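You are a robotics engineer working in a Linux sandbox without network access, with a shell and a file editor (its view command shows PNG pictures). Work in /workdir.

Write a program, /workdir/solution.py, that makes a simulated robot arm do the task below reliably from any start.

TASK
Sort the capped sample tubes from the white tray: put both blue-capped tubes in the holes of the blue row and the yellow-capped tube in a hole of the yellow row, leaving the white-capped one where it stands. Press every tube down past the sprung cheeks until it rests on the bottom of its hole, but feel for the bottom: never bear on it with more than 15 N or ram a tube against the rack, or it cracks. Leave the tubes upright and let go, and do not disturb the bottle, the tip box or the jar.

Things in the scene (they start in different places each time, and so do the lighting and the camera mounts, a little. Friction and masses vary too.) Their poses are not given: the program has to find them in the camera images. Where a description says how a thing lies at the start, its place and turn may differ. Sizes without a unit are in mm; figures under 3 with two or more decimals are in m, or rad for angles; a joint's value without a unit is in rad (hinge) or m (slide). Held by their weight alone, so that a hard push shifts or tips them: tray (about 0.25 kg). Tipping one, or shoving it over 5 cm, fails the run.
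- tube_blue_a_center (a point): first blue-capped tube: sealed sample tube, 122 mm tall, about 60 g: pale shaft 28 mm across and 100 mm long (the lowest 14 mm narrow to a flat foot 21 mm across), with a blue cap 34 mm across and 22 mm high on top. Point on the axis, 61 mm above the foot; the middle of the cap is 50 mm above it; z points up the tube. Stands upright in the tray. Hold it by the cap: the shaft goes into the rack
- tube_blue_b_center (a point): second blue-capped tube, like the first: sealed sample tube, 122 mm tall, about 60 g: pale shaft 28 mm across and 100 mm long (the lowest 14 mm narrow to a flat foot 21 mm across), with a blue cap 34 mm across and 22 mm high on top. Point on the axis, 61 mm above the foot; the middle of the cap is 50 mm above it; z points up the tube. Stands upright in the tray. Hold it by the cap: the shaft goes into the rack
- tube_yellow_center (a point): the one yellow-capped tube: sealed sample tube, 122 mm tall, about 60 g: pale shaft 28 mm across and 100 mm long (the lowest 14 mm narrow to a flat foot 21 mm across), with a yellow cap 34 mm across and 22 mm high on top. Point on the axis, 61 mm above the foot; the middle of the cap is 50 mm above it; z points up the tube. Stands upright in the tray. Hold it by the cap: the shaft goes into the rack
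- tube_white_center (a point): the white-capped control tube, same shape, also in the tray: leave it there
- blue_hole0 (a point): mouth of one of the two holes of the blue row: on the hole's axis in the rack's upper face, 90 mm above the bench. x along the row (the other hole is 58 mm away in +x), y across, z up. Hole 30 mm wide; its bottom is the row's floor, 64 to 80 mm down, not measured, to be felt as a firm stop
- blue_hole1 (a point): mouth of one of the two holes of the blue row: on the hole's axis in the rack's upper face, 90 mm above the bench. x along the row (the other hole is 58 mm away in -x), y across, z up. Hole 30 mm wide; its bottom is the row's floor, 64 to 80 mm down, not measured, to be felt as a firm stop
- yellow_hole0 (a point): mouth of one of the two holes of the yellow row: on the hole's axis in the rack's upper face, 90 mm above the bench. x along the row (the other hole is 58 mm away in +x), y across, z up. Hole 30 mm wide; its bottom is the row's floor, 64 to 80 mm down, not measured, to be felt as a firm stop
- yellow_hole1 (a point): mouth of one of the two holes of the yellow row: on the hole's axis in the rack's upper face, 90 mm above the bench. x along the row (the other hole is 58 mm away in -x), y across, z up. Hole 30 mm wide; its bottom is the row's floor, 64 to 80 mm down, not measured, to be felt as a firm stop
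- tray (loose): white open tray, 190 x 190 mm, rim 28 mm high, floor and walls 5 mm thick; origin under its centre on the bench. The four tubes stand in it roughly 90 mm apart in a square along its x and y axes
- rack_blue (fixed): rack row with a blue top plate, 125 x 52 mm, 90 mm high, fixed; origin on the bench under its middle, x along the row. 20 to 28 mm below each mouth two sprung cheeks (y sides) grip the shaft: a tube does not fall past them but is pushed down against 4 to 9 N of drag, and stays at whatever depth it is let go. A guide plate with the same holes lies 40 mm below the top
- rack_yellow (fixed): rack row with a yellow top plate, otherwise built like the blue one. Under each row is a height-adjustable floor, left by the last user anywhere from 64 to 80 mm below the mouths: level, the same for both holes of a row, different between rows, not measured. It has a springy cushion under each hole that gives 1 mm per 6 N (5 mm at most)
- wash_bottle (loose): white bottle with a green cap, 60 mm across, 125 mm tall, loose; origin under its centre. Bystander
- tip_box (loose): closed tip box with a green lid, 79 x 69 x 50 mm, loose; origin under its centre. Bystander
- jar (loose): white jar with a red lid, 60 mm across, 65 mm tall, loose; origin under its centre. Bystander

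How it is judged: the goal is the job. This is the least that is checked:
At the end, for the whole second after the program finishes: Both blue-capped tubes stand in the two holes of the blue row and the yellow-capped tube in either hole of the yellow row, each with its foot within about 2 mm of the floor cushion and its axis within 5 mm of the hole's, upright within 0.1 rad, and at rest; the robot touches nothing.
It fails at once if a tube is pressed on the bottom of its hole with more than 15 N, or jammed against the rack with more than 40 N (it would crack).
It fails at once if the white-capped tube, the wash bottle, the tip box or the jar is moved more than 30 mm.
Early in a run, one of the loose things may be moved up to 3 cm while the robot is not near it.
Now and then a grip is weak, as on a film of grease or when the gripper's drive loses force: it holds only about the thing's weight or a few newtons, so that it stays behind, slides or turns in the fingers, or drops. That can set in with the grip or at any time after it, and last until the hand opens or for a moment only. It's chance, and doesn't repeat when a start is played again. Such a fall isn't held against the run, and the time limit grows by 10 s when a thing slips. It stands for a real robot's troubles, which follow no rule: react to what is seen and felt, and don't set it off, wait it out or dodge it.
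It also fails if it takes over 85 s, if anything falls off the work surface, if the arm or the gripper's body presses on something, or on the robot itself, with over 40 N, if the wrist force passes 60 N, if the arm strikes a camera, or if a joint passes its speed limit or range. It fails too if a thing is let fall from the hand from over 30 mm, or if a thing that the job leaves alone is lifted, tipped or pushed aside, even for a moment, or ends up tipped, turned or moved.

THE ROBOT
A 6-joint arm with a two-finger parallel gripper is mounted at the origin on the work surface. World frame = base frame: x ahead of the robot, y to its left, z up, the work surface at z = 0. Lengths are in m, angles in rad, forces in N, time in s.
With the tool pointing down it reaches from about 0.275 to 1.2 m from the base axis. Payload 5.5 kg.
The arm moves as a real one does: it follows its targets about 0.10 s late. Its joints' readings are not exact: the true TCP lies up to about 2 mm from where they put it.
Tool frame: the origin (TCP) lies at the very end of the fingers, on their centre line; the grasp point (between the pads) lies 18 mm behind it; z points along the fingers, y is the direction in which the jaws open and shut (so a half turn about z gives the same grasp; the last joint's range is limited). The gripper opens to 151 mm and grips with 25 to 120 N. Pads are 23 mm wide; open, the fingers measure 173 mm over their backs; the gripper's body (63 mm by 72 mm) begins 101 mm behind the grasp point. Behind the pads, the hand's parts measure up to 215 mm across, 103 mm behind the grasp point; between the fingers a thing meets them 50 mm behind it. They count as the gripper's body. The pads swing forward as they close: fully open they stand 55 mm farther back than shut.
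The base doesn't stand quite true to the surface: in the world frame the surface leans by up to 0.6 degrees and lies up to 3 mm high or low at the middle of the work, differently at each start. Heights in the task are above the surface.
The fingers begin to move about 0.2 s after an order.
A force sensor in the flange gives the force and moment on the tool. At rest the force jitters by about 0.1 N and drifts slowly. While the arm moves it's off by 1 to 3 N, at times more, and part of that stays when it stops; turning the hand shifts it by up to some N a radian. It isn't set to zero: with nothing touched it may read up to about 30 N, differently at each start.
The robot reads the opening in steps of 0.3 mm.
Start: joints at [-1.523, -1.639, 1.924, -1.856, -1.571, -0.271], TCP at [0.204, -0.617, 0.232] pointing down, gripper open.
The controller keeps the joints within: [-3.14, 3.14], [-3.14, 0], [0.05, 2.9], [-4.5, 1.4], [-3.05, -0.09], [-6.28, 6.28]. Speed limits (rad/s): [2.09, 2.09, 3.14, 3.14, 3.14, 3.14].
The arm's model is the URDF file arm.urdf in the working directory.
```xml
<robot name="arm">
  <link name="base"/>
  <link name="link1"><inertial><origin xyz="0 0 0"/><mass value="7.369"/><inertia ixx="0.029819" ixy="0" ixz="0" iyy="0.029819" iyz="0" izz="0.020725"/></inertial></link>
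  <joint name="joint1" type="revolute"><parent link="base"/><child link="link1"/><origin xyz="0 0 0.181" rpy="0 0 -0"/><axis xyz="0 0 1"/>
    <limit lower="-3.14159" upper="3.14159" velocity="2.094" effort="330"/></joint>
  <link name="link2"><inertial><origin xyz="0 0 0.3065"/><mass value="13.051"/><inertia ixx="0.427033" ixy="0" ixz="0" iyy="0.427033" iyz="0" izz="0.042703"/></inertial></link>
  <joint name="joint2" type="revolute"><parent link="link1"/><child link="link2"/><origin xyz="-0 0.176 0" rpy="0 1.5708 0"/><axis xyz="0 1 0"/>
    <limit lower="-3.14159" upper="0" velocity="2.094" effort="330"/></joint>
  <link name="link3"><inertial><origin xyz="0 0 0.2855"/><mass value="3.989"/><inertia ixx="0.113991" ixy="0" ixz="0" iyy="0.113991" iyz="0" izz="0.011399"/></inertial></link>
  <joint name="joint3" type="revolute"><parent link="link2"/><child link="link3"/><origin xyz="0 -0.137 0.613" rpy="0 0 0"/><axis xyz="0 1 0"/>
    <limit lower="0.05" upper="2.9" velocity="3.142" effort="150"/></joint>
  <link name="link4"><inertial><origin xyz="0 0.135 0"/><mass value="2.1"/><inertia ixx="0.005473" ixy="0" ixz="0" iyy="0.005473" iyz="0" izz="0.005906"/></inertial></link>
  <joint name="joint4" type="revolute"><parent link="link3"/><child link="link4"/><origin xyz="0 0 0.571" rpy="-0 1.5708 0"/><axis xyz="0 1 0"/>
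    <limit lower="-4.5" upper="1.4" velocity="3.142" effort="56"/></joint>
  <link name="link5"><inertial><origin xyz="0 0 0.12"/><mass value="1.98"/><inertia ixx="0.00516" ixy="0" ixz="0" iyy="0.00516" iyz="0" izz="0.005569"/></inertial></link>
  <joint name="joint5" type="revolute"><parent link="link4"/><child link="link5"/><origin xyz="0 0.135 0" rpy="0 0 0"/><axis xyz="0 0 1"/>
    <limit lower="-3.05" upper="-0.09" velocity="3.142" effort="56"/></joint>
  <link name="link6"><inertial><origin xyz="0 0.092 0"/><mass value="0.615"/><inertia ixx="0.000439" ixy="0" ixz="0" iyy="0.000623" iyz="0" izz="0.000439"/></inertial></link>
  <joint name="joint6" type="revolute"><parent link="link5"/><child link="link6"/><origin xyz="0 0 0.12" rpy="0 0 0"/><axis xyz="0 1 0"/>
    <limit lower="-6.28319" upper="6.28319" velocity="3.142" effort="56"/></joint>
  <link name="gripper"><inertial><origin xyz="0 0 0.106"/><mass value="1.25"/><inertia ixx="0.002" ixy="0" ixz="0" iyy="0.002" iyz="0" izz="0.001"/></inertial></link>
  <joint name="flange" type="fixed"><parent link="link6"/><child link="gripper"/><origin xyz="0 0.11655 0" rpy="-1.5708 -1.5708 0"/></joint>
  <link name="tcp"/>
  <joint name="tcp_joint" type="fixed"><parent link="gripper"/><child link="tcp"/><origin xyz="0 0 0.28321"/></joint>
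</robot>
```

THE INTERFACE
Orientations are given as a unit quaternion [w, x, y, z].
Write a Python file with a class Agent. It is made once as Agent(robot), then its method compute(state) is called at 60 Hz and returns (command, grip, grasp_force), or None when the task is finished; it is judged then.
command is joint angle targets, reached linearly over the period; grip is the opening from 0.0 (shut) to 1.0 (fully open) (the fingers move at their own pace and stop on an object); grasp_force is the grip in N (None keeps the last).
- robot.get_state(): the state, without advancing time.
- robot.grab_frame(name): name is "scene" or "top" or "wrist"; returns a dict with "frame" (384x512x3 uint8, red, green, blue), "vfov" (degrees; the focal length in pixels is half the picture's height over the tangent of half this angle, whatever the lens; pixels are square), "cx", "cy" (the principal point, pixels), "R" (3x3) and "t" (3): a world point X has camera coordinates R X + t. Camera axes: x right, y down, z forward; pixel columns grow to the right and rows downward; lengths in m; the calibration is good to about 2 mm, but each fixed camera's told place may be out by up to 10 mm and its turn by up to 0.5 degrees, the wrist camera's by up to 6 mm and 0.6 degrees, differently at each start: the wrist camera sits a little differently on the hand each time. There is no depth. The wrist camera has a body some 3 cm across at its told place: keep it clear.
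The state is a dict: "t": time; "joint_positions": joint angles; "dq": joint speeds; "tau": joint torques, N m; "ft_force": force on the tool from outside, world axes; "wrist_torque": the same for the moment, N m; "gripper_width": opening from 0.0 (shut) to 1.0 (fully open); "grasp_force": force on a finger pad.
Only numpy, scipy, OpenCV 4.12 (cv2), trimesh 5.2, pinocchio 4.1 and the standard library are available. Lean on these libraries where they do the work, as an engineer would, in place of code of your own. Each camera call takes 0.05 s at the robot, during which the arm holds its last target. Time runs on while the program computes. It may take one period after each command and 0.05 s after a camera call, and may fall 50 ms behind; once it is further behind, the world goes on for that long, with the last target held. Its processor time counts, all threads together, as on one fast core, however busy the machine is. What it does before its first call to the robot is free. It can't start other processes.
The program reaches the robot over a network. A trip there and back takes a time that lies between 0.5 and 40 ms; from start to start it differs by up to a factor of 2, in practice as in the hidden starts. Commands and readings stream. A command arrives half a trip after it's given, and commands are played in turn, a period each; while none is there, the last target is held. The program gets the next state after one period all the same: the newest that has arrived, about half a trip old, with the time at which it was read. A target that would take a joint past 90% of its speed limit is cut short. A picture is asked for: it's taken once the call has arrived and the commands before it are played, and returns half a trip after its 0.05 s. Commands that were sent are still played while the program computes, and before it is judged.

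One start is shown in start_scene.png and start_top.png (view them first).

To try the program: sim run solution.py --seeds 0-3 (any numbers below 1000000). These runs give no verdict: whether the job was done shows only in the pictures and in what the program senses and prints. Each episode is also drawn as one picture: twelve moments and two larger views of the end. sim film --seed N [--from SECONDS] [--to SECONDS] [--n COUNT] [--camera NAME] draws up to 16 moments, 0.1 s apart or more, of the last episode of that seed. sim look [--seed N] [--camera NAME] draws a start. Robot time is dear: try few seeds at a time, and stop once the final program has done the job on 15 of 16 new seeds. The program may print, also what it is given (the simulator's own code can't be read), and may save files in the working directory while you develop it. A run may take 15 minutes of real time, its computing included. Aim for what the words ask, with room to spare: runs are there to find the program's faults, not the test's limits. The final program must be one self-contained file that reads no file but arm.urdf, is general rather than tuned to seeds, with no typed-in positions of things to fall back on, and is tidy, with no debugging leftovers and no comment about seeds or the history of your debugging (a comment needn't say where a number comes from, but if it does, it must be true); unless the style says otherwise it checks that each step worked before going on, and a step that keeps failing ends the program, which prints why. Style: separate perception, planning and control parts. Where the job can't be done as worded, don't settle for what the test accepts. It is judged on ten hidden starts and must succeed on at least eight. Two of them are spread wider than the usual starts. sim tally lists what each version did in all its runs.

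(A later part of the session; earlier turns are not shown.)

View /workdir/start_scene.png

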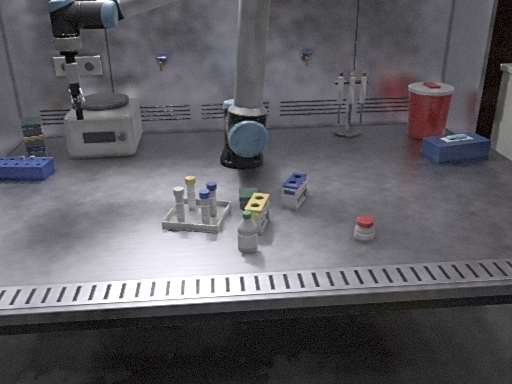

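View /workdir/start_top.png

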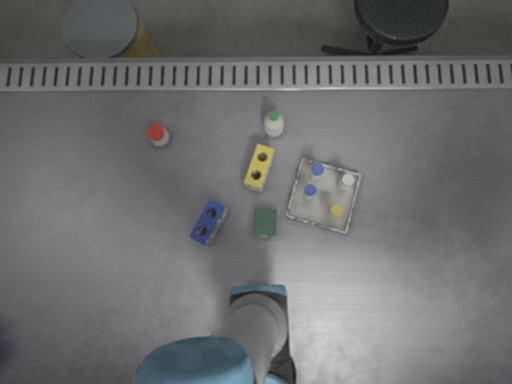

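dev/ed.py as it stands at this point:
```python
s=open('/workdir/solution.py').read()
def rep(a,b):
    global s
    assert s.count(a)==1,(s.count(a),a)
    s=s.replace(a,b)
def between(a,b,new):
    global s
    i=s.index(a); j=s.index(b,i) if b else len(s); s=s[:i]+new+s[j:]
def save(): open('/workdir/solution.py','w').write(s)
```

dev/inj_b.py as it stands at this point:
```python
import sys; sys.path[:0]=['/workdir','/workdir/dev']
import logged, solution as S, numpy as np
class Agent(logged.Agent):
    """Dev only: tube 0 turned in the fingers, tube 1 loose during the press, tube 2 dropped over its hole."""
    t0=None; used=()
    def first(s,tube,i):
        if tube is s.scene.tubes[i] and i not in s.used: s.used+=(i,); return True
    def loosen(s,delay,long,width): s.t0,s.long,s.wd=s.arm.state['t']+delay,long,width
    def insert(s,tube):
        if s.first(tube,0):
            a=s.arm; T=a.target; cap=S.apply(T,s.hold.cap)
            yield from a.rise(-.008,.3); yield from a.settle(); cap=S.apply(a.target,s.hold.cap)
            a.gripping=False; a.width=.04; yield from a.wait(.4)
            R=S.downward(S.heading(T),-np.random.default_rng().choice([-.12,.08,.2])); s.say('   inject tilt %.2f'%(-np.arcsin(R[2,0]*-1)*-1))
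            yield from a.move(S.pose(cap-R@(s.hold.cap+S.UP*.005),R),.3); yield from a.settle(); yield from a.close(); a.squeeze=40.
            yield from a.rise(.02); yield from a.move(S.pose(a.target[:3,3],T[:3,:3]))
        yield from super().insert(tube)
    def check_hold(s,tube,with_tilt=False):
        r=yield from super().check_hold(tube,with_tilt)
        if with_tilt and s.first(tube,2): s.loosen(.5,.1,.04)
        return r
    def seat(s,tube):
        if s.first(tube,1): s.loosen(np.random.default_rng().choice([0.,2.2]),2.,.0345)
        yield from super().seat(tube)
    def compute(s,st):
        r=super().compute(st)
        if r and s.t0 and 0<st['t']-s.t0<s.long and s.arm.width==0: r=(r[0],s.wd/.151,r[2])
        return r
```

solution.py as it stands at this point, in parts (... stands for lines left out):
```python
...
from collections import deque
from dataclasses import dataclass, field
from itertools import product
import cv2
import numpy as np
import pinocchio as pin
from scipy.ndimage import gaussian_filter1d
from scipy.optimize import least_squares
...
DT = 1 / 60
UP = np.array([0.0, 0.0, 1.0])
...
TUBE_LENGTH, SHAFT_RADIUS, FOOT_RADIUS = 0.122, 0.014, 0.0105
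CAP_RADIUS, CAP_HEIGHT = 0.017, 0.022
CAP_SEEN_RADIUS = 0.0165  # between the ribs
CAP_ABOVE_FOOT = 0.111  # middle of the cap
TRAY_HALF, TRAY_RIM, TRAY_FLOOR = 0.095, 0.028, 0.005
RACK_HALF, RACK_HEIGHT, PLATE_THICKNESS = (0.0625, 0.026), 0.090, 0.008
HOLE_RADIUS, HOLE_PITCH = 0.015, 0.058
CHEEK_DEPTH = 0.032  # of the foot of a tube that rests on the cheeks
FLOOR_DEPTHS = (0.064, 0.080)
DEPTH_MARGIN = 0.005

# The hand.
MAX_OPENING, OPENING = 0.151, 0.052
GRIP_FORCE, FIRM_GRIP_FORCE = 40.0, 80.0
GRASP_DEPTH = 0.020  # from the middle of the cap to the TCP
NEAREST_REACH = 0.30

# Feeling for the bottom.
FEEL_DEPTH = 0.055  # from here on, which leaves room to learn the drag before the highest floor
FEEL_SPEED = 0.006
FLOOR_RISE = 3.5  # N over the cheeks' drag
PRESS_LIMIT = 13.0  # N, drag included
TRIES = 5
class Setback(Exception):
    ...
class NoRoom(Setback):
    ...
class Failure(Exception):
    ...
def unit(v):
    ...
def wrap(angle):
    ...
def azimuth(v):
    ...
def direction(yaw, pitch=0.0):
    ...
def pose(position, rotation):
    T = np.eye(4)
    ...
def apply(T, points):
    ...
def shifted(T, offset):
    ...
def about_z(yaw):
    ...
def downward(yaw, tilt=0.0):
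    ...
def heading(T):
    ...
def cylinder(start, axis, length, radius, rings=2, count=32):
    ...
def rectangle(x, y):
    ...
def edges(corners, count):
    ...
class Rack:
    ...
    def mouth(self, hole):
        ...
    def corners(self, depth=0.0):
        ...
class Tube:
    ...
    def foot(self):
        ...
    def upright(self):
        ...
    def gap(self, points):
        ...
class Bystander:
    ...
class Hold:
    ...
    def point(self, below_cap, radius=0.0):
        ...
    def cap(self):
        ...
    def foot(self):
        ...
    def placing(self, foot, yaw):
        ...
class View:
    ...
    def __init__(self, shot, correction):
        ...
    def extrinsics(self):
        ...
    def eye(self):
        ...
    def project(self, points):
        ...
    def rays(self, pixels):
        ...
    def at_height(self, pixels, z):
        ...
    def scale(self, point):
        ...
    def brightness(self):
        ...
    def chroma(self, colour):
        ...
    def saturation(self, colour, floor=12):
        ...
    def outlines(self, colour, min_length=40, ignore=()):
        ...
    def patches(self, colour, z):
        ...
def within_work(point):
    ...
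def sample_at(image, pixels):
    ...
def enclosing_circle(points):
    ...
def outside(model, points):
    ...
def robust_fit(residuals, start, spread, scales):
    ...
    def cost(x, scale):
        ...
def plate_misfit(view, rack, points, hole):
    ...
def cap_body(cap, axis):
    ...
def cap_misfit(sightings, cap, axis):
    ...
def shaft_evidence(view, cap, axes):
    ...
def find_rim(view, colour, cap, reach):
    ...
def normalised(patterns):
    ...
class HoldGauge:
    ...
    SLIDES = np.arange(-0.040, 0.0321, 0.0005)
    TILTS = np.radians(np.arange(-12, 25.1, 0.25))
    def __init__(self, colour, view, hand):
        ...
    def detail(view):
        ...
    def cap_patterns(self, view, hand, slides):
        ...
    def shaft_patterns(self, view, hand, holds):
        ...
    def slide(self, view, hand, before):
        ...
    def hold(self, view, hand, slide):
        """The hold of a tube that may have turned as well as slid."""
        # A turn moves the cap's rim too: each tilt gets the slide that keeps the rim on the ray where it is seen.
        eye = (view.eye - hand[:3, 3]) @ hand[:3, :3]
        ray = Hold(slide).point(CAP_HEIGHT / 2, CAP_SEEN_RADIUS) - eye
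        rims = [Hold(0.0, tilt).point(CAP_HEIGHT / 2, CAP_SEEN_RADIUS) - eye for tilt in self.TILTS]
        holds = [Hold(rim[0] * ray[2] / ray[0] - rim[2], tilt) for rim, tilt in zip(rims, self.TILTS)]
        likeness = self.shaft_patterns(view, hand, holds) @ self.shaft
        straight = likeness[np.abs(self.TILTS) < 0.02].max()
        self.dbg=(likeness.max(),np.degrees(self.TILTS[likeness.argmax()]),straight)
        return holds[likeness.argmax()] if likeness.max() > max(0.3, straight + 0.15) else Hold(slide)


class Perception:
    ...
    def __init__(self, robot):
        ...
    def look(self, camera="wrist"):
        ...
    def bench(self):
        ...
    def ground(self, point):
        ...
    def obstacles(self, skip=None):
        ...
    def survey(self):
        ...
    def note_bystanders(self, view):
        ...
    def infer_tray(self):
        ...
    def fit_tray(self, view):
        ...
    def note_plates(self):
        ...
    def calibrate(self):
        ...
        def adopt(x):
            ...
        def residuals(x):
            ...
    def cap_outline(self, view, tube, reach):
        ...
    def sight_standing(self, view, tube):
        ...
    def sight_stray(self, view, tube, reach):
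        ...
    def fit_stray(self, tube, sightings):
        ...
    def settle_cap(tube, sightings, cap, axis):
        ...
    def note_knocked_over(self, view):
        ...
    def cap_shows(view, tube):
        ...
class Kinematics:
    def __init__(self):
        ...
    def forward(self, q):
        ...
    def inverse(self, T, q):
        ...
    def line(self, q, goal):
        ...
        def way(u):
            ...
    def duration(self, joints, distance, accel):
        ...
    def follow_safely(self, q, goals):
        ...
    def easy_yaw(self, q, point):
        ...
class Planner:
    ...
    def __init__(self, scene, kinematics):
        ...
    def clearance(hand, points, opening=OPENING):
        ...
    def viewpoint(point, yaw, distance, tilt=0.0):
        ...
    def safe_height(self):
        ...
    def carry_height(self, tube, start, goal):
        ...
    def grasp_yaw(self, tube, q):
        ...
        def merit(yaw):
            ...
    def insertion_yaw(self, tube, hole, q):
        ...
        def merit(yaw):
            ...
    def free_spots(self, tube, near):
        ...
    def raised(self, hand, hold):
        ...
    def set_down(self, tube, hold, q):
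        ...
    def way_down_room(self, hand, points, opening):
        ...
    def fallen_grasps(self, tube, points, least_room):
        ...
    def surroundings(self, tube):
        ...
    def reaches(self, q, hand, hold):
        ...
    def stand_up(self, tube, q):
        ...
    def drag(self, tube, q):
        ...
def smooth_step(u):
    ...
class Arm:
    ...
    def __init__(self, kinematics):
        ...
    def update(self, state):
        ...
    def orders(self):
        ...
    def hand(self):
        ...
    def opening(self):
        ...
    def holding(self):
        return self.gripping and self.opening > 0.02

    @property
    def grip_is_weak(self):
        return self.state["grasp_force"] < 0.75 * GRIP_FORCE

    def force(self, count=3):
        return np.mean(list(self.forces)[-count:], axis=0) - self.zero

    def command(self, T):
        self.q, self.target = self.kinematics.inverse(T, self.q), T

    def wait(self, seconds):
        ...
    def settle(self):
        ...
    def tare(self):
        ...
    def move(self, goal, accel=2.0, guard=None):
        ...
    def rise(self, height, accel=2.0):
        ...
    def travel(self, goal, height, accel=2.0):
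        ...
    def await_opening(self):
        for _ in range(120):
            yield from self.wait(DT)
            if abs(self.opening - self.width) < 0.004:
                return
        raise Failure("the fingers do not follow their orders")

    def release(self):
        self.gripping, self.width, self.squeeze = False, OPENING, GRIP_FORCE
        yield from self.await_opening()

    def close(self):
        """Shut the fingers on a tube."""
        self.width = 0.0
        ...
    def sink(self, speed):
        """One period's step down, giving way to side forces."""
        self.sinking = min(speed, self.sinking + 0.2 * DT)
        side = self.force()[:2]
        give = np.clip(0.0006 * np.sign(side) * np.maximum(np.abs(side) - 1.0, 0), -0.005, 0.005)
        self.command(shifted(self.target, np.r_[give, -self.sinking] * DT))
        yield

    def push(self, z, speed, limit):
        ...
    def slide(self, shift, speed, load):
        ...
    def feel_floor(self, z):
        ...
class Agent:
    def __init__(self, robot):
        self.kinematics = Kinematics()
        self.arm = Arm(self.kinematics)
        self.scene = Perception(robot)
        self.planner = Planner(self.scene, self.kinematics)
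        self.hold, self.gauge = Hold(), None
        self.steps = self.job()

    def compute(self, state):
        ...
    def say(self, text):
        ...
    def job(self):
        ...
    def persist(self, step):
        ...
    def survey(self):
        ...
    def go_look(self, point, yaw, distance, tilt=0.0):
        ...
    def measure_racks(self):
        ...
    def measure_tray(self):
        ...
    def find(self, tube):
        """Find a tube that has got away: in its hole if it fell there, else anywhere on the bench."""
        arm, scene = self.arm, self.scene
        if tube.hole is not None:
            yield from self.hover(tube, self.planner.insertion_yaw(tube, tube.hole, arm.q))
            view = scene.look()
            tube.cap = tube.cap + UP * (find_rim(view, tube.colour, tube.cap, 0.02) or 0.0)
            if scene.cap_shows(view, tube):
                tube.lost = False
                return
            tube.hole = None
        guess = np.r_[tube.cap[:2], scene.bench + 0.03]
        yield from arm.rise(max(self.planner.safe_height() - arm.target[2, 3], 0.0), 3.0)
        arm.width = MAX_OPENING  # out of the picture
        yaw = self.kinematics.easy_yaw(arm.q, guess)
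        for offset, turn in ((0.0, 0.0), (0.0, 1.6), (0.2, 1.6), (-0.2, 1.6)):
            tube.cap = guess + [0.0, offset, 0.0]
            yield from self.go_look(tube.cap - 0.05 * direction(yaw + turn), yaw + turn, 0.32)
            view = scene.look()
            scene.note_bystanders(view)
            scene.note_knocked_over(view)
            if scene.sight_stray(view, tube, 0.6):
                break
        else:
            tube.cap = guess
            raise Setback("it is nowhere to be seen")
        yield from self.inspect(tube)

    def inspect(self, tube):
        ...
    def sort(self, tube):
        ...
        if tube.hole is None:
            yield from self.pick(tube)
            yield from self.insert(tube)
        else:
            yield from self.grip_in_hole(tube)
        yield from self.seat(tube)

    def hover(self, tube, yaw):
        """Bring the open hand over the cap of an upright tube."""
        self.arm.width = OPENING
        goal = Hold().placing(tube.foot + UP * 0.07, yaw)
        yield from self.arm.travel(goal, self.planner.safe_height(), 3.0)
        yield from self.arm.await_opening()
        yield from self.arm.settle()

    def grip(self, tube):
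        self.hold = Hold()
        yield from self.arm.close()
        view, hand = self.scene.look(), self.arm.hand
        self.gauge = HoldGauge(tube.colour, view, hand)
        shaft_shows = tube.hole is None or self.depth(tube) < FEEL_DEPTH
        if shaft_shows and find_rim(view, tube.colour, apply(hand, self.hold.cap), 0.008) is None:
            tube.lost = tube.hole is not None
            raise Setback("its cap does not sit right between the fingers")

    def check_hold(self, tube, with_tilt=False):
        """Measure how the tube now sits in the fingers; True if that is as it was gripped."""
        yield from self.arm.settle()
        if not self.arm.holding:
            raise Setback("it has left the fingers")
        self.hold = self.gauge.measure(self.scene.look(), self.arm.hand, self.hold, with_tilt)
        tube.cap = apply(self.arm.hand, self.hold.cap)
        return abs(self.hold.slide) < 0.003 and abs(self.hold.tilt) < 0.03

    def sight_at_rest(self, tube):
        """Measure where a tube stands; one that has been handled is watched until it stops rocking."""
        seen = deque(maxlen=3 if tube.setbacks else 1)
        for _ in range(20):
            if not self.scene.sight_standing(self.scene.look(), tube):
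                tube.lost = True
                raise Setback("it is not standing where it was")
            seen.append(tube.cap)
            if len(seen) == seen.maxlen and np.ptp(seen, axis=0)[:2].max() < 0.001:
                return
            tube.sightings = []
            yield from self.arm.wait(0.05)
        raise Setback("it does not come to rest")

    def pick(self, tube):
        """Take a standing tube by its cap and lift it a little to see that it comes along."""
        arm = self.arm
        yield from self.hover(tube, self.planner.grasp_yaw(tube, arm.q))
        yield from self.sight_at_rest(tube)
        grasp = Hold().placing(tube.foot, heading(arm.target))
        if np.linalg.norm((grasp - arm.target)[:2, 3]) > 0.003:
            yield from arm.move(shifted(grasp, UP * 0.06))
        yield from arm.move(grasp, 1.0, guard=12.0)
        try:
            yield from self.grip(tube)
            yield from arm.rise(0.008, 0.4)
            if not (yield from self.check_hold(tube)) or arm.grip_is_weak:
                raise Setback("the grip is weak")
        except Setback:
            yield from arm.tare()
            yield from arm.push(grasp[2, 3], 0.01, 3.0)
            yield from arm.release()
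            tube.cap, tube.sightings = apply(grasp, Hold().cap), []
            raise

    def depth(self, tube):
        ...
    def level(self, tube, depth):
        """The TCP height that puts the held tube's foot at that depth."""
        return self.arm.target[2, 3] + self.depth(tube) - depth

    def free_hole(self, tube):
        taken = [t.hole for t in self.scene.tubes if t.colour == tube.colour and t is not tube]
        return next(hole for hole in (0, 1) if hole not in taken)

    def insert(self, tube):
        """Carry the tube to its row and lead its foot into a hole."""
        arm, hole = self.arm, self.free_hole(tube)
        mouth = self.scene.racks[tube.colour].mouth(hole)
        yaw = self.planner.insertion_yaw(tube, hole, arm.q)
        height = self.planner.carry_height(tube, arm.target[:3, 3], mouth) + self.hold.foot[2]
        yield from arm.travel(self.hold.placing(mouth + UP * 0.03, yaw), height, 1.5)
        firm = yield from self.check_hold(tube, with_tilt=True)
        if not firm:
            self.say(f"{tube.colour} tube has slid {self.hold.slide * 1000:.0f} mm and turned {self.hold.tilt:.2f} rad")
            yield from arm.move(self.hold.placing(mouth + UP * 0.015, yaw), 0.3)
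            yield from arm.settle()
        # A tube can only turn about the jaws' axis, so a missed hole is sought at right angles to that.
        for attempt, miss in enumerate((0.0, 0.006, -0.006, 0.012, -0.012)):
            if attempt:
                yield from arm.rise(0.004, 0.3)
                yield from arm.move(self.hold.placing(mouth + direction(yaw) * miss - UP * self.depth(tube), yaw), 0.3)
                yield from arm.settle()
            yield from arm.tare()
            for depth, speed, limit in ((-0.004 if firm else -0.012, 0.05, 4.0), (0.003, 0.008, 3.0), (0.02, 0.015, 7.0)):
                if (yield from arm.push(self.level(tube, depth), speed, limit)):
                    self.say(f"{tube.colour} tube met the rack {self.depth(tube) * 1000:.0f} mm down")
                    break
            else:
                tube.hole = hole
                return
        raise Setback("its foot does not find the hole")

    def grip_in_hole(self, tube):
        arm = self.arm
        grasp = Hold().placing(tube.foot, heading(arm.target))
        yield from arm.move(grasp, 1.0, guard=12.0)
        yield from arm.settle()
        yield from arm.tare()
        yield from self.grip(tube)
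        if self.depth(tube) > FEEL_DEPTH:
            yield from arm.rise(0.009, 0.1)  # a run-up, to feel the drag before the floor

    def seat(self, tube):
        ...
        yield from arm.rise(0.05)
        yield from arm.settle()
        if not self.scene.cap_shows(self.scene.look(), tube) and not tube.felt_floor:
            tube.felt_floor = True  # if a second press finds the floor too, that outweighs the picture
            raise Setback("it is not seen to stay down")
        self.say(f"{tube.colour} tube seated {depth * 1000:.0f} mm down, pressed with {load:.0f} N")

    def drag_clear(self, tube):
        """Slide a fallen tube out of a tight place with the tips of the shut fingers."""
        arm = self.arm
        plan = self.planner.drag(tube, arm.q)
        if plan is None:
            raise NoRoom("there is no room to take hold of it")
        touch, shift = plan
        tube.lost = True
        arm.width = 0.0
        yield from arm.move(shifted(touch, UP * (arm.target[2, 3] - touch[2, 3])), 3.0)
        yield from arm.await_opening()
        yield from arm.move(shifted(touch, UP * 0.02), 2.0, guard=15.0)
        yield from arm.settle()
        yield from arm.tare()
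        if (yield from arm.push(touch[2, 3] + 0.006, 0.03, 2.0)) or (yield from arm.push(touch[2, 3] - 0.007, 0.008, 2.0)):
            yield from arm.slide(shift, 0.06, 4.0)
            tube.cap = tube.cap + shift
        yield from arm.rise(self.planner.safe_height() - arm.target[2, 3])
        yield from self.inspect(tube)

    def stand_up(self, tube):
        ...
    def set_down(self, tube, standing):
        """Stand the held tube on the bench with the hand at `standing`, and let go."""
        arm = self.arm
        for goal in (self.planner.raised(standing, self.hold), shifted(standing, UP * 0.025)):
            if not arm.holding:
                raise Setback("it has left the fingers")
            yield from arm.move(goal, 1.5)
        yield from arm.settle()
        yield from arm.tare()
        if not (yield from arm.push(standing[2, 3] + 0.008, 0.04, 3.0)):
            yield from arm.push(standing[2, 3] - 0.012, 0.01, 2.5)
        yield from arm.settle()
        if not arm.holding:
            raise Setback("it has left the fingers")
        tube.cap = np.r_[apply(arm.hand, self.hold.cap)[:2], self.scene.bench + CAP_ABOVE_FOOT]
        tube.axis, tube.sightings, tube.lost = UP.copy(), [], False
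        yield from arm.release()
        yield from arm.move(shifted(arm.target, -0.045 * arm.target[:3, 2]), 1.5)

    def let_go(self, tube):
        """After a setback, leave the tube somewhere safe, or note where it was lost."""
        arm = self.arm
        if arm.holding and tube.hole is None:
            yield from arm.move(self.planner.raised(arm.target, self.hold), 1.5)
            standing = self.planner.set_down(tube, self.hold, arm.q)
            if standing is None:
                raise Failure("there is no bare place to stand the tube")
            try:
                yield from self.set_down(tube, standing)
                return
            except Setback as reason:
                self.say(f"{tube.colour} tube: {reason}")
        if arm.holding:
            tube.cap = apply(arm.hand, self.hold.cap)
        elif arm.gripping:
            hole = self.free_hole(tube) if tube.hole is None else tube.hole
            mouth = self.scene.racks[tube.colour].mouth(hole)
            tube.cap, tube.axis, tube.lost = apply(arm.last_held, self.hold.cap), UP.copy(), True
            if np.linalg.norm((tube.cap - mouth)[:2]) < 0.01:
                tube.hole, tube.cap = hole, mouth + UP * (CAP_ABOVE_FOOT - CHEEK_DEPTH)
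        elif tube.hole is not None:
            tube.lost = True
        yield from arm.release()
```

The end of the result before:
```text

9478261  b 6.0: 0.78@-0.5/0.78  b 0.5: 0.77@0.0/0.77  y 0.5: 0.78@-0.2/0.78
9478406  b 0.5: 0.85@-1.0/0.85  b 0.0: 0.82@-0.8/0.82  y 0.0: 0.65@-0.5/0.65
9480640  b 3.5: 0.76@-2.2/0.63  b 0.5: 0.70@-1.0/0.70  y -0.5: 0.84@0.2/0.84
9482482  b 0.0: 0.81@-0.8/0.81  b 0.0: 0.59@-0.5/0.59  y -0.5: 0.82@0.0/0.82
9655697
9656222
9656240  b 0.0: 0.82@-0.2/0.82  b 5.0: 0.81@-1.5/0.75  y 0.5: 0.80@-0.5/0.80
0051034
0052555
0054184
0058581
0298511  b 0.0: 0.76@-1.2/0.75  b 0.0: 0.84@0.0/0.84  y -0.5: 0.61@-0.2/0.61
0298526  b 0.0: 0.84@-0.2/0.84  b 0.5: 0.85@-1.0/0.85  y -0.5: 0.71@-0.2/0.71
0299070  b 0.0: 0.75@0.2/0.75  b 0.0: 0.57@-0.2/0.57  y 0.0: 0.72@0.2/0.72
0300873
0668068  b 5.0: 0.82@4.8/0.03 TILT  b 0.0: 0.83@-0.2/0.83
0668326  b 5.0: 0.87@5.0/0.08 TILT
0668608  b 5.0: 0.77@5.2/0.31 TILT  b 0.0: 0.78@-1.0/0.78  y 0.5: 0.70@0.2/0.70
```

```bash
cd /workdir; python - <<'E'
import sys; sys.path.insert(0,'dev')
from ed import *
rep("        self.dbg=(likeness.max(),np.degrees(self.TILTS[likeness.argmax()]),straight)\n","")
rep("max(0.3, straight + 0.15)","max(0.45, straight + 0.2)")
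between("        if tube.hole is not None:\n            yield from self.hover","        guess = ","")
rep('''"""Find a tube that has got away: in its hole if it fell there, else anywhere on the bench."""''','''"""Search the bench for a tube that has got away."""''')
between("    def hover(self, tube, yaw):","    def sight_at_rest",'''    def hover(self, tube, yaw):
        """Bring the open hand over the cap of an upright tube."""
        self.arm.width = OPENING
        yield from self.arm.travel(Hold().placing(tube.foot + UP * 0.07, yaw), self.planner.safe_height(), 3.0)
        yield from self.arm.await_opening()
        yield from self.arm.settle()

    def grip(self):
        """Shut the fingers, and return the picture of it."""
        self.hold = Hold()
        yield from self.arm.close()
        return self.scene.look()

    def check_hold(self, tube, with_tilt=False):
        """Measure how the tube now sits in the fingers; True if it has not moved there since the last time."""
        arm, before = self.arm, self.hold
        yield from arm.settle()
        arm.check_holding()
        self.view = self.scene.look()
        slide = self.gauge.slide(self.view, arm.hand, before.slide)
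        self.hold = self.gauge.hold(self.view, arm.hand, slide) if with_tilt else Hold(slide, before.tilt)
        return abs(self.hold.slide - before.slide) < 0.003 and abs(self.hold.tilt - before.tilt) < 0.03

'''.replace('''    def grip(self):
        """Shut the fingers, and return the picture of it."""
        self.hold = Hold()
        yield from self.arm.close()
        return self.scene.look()
''','''    def grip(self, tube):
        self.hold = Hold()
        yield from self.arm.close()
        self.view = self.scene.look()
        self.gauge = HoldGauge(tube.colour, self.view, self.arm.hand)
'''))
rep("        self.hold, self.gauge = Hold(), None\n","        self.hold, self.gauge = Hold(), None\n        self.view = None  # the latest picture of the held tube\n")
rep('''            yield from self.grip(tube)
            yield from arm.rise(0.008''','''            yield from self.grip(tube)
            if find_rim(self.view, tube.colour, tube.cap, 0.008) is None:
                raise Setback("its cap does not sit right between the fingers")
            yield from arm.rise(0.008''')
rep('''            yield from arm.tare()
            yield from arm.push(grasp[2, 3], 0.01, 3.0)''','''            arm.gripping = False
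            yield from arm.tare()
            yield from arm.push(grasp[2, 3], 0.012, 3.0)''')
rep('''    def force(self, count=3):''','''    def check_holding(self):
        if self.gripping and not self.holding:
            raise Setback("it has left the fingers")

    def force(self, count=3):''')
rep('''        self.sinking = min(speed, self.sinking + 0.2 * DT)
''','''        self.check_holding()
        self.sinking = min(speed, self.sinking + 0.2 * DT)
''')
rep('''            if not arm.holding:
                raise Setback("it has left the fingers")
            yield from arm.move(goal, 1.5)''','''            arm.check_holding()
            yield from arm.move(goal, 1.5)''')
rep('''        if not arm.holding:
            raise Setback("it has left the fingers")
        tube.cap = np.r_''','''        arm.check_holding()
        tube.cap = np.r_''')
between("    def insert(self, tube):","    def drag_clear",'''    def note_in_hole(self, tube, depth):
        tube.cap = self.scene.racks[tube.colour].mouth(tube.hole) + UP * (CAP_ABOVE_FOOT - depth)

    def insert(self, tube):
        """Carry the tube to its row and lead it down a hole as far as the cheeks."""
        arm, hole = self.arm, self.free_hole(tube)
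        mouth = self.scene.racks[tube.colour].mouth(hole)
        yaw = self.planner.insertion_yaw(tube, hole, arm.q)
        height = self.planner.carry_height(tube, arm.target[:3, 3], mouth) + self.hold.foot[2]
        yield from arm.travel(self.hold.placing(mouth + UP * 0.03, yaw), height, 1.5)
        unmoved = yield from self.check_hold(tube, with_tilt=True)
        if not unmoved:
            self.say(f"{tube.colour} tube has slid {self.hold.slide * 1000:.0f} mm and turned {self.hold.tilt:.2f} rad")
        # A tube can only turn about the jaws' axis, so a missed hole is sought at right angles to that.
        for miss in (0.0, 0.006, -0.006, 0.012, -0.012):
            if miss or not unmoved:
                yield from arm.move(self.hold.placing(mouth + direction(yaw) * miss + UP * max(-self.depth(tube), 0), yaw), 0.3)
                yield from arm.settle()
            if (yield from self.enter(tube, -0.004 if unmoved else -0.010)):
                break
            self.say(f"{tube.colour} tube met the rack")
            yield from self.check_hold(tube)
            if self.depth(tube) > CHEEK_DEPTH - 0.008:  # it had slid down to the cheeks
                break
            yield from arm.rise(max(self.depth(tube), 0.0) + 0.004, 0.3)
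        else:
            raise Setback("its foot does not find the hole")
        tube.hole = hole
        yield from arm.push(self.level(tube, CHEEK_DEPTH), 0.025, 8.0)
        yield from self.check_hold(tube)
        lean = np.linalg.norm((apply(arm.target, self.hold.cap) - mouth)[:2])
        if abs(self.hold.slide) > 0.008 or abs(self.hold.tilt) > 0.03 or lean > 0.003:
            raise Setback("it needs a fresh grip")

    def enter(self, tube, slow_from):
        """Lower the tube's foot into the mouth, slowly where it might land on the plate; False if it is stopped."""
        yield from self.arm.tare()
        for depth, speed, limit in ((slow_from, 0.05, 4.0), (0.003, 0.008, 3.0), (0.016, 0.018, 7.0)):
            if (yield from self.arm.push(self.level(tube, depth), speed, limit)):
                return False
        return True

    def grip_in_hole(self, tube):
        """Take a fresh grip on a tube in its hole.

        Above the guide plate it can lean along the row, so there the jaws close along the row and right it.
        """
        arm, rack = self.arm, self.scene.racks[tube.colour]
        yaw, depth = heading(arm.target), rack.centre[2] - tube.foot[2]
        if depth < GUIDE_DEPTH + 0.004 and abs(np.cos(yaw - rack.yaw)) > 0.05:
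            easy = self.kinematics.easy_yaw(arm.q, tube.cap)
            yaw = min(rack.yaw + np.pi / 2, rack.yaw - np.pi / 2, key=lambda y: abs(wrap(y - easy)))
            yield from self.hover(tube, yaw)
        yield from arm.move(Hold().placing(tube.foot, yaw), 1.0, guard=12.0)
        yield from arm.settle()
        yield from arm.tare()
        try:
            yield from self.grip(tube)
        except Setback:
            tube.hole, tube.lost = None, True
            raise
        if depth > FEEL_DEPTH:
            yield from arm.rise(0.009, 0.1)  # a run-up, to feel the drag before the floor

    def seat(self, tube):
        """Press the tube past the cheeks onto the floor of its hole, let go, and see that it stays."""
        arm = self.arm
        if (yield from arm.push(self.level(tube, GUIDE_DEPTH + 0.008), 0.02, PRESS_LIMIT)):
            raise Setback("it sticks in the hole")
        if not (yield from self.check_hold(tube)):
            raise Setback("it slides in the fingers")
        if tube.setbacks:
            self.check_depth(tube)
        if (yield from arm.push(self.level(tube, FEEL_DEPTH), 0.02, PRESS_LIMIT)):
            raise Setback("it sticks in the hole")
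        felt = yield from arm.feel_floor(self.level(tube, FLOOR_DEPTHS[1] + DEPTH_MARGIN))
        load = arm.force(5)[2]
        yield from arm.rise(0.0006)
        if not (yield from self.check_hold(tube)):
            raise Setback("it slides in the fingers")
        if not felt:
            self.hold.slide -= 0.008
            raise Setback("no floor was felt, so it must sit deeper in the fingers than thought")
        depth = self.depth(tube)
        if depth < FLOOR_DEPTHS[0] - DEPTH_MARGIN:
            raise Setback("it stops short of any floor")
        self.note_in_hole(tube, depth)
        yield from arm.release(NARROW_OPENING)
        yield from arm.rise(0.05)
        yield from arm.settle()
        if not self.scene.cap_shows(self.scene.look(), tube) and not tube.felt_floor:
            tube.felt_floor = True  # if a second press finds the floor too, that outweighs the picture
            raise Setback("it is not seen to stay down")
        self.say(f"{tube.colour} tube seated {depth * 1000:.0f} mm down, pressed with {load:.0f} N")

    def check_depth(self, tube):
        """See that a tube that the guide plate has righted is as deep as it is thought to be."""
        self.note_in_hole(tube, self.depth(tube))
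        rise = find_rim(self.view, tube.colour, tube.cap, 0.018)
        if rise is not None and not -0.005 < rise < 0.008 and self.depth(tube) < FEEL_DEPTH:
            self.hold.slide -= rise
            raise Setback("it is not as deep as thought")

''')
rep("CHEEK_DEPTH = 0.032  # of the foot of a tube that rests on the cheeks\n","CHEEK_DEPTH = 0.032  # of the foot of a tube that rests on the cheeks\nGUIDE_DEPTH = 0.040\n")
rep("MAX_OPENING, OPENING = 0.151, 0.052","MAX_OPENING, OPENING, NARROW_OPENING = 0.151, 0.052, 0.046")
rep('''    def release(self):
        self.gripping, self.width, self.squeeze = False, OPENING, GRIP_FORCE''','''    def release(self, width=OPENING):
        self.gripping, self.width, self.squeeze = False, width, GRIP_FORCE''')
between("        if arm.holding:\n            tube.cap = apply",None,'''        if arm.holding:
            self.note_in_hole(tube, max(self.depth(tube), CHEEK_DEPTH))
        elif arm.gripping:
            hole = self.free_hole(tube) if tube.hole is None else tube.hole
            mouth = self.scene.racks[tube.colour].mouth(hole)
            tube.cap, tube.axis = apply(arm.last_held, self.hold.cap), UP.copy()
            tube.lost = np.linalg.norm((tube.cap - mouth)[:2]) > 0.015
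            if not tube.lost:
                tube.hole = hole
                self.note_in_hole(tube, CHEEK_DEPTH)
        yield from arm.release()
''')
rep("TRIES = 5","TRIES = 6")
save()
E
python - <<'E'
s=open('/workdir/dev/inj_b.py').read()
s=s.replace("s.loosen(.5,.1,.04)","s.loosen(np.random.default_rng().choice([.3,1.,1.8]),.1,.04)").replace("choice([-.12,.08,.2])","choice([-.12,.2])").replace("choice([0.,2.2])","choice([0.,1.8])")
open('/workdir/dev/inj_b.py','w').write(s)
E
sim run dev/inj_b.py --seeds 11-13
```

```text
seed 11: ran (78.21 s, 0.72 s of it while the program computed)
  peaks (forces smoothed over 0.04 s; joint_speed as a share of its limit): {'wrist_N': 8.89, 'joint_speed': 0.83}
  printed:
    log /workdir/dev/logs/1799221003850.pkl
      6.9 s:    cal [ 2.8  3.5  3.6 -2.2  3.3 -4.9  5.5] [[384.8, 355.4, 84.9], [434.9, 180.0, 87.6]] by 3
     13.0 s:    inject tilt 0.20
     17.7 s:    hold slide 4.8 tilt 0.201 pad 40
     17.7 s: blue tube has slid 5 mm and turned 0.20 rad
     22.8 s:    hold slide 6.0 tilt 0.201 pad 41
     22.8 s: blue tube: it needs a fresh grip
     34.4 s: blue tube seated 81 mm down, pressed with 7 N
     52.0 s:    hold slide -11.5 tilt 0.000 pad 81
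     52.0 s: blue tube: it slides in the fingers
     60.0 s: blue tube seated 80 mm down, pressed with 8 N
     67.4 s: yellow tube: it has left the fingers
     76.8 s: yellow tube seated 68 mm down, pressed with 8 N
     76.8 s: all three tubes are seated
seed 12: ran (87.33 s, 1.1 s of it while the program computed)
  peaks (forces smoothed over 0.04 s; joint_speed as a share of its limit): {'wrist_N': 10.74, 'joint_speed': 0.82}
  printed:
    log /workdir/dev/logs/1799221003845.pkl
      6.6 s:    cal [ 1.3  0.2 -2.4  3.4 -7.  -2.4  4.6] [[576.9, 304.6, 89.7], [458.5, 113.7, 91.9]] by 3
     12.3 s:    inject tilt 0.20
     16.7 s:    hold slide 9.4 tilt 0.218 pad 82
     16.7 s: blue tube has slid 9 mm and turned 0.22 rad
     21.2 s:    hold slide 10.5 tilt 0.218 pad 82
     21.2 s: blue tube: it needs a fresh grip
     31.8 s: blue tube seated 72 mm down, pressed with 9 N
     35.0 s:    hold slide 0.0 tilt 0.000 pad 24
     36.2 s: blue tube: the grip is weak
     46.9 s:    hold slide -13.0 tilt 0.000 pad 0
     46.9 s: blue tube: it slides in the fingers
     51.3 s:    hold slide -13.5 tilt 0.000 pad 6
     51.3 s: blue tube: it slides in the fingers
     59.8 s: blue tube seated 72 mm down, pressed with 9 N
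     69.6 s:    hold slide 28.0 tilt 0.000 pad 84
     69.6 s: yellow tube: it needs a fresh grip
     79.1 s: yellow tube: no floor was felt, so it must sit deeper in the fingers than thought
     85.9 s: yellow tube seated 77 mm down, pressed with 11 N
     85.9 s: all three tubes are seated
seed 13: ran (30.01 s, 0.56 s of it while the program computed)
  peaks (forces smoothed over 0.04 s; joint_speed as a share of its limit): {'wrist_N': 39.33, 'joint_speed': 0.83}
  printed:
    log /workdir/dev/logs/1799221004371.pkl
      6.6 s:    cal [ 2.   2.  -1.7  7.2  6.6 -1.7  5.2] [[535.6, 235.1, 89.9], [586.5, 364.2, 91.0]] by 3
     12.7 s:    inject tilt -0.12
     17.0 s:    hold slide 1.5 tilt 0.000 pad 40
     18.0 s: blue tube met the rack
     18.0 s:    hold slide 3.0 tilt 0.000 pad 41
     19.5 s: blue tube met the rack
     19.7 s:    hold slide 3.5 tilt 0.000 pad 41
     21.1 s: blue tube met the rack
     21.3 s:    hold slide 3.0 tilt 0.000 pad 41
     25.4 s:    hold slide 3.5 tilt 0.000 pad 41
     25.4 s: blue tube: it needs a fresh grip
     28.1 s: blue tube: the hand met something on its way
     28.1 s: blue tube: the hand met something on its way
     28.1 s: blue tube: the hand met something on its way
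     28.4 s: blue tube: the hand met something on its way
     28.5 s: blue tube: the hand met something on its way
     28.7 s: blue tube: the hand met something on its way
     28.7 s: giving up: the blue tube could not be seated: the hand met something on its way
seed 11 drawn, picture: /workdir/pics/film_26_11.png
seed 12 drawn, picture: /workdir/pics/film_26_12.png
seed 13 drawn, picture: /workdir/pics/film_26_13.png
3 run
```

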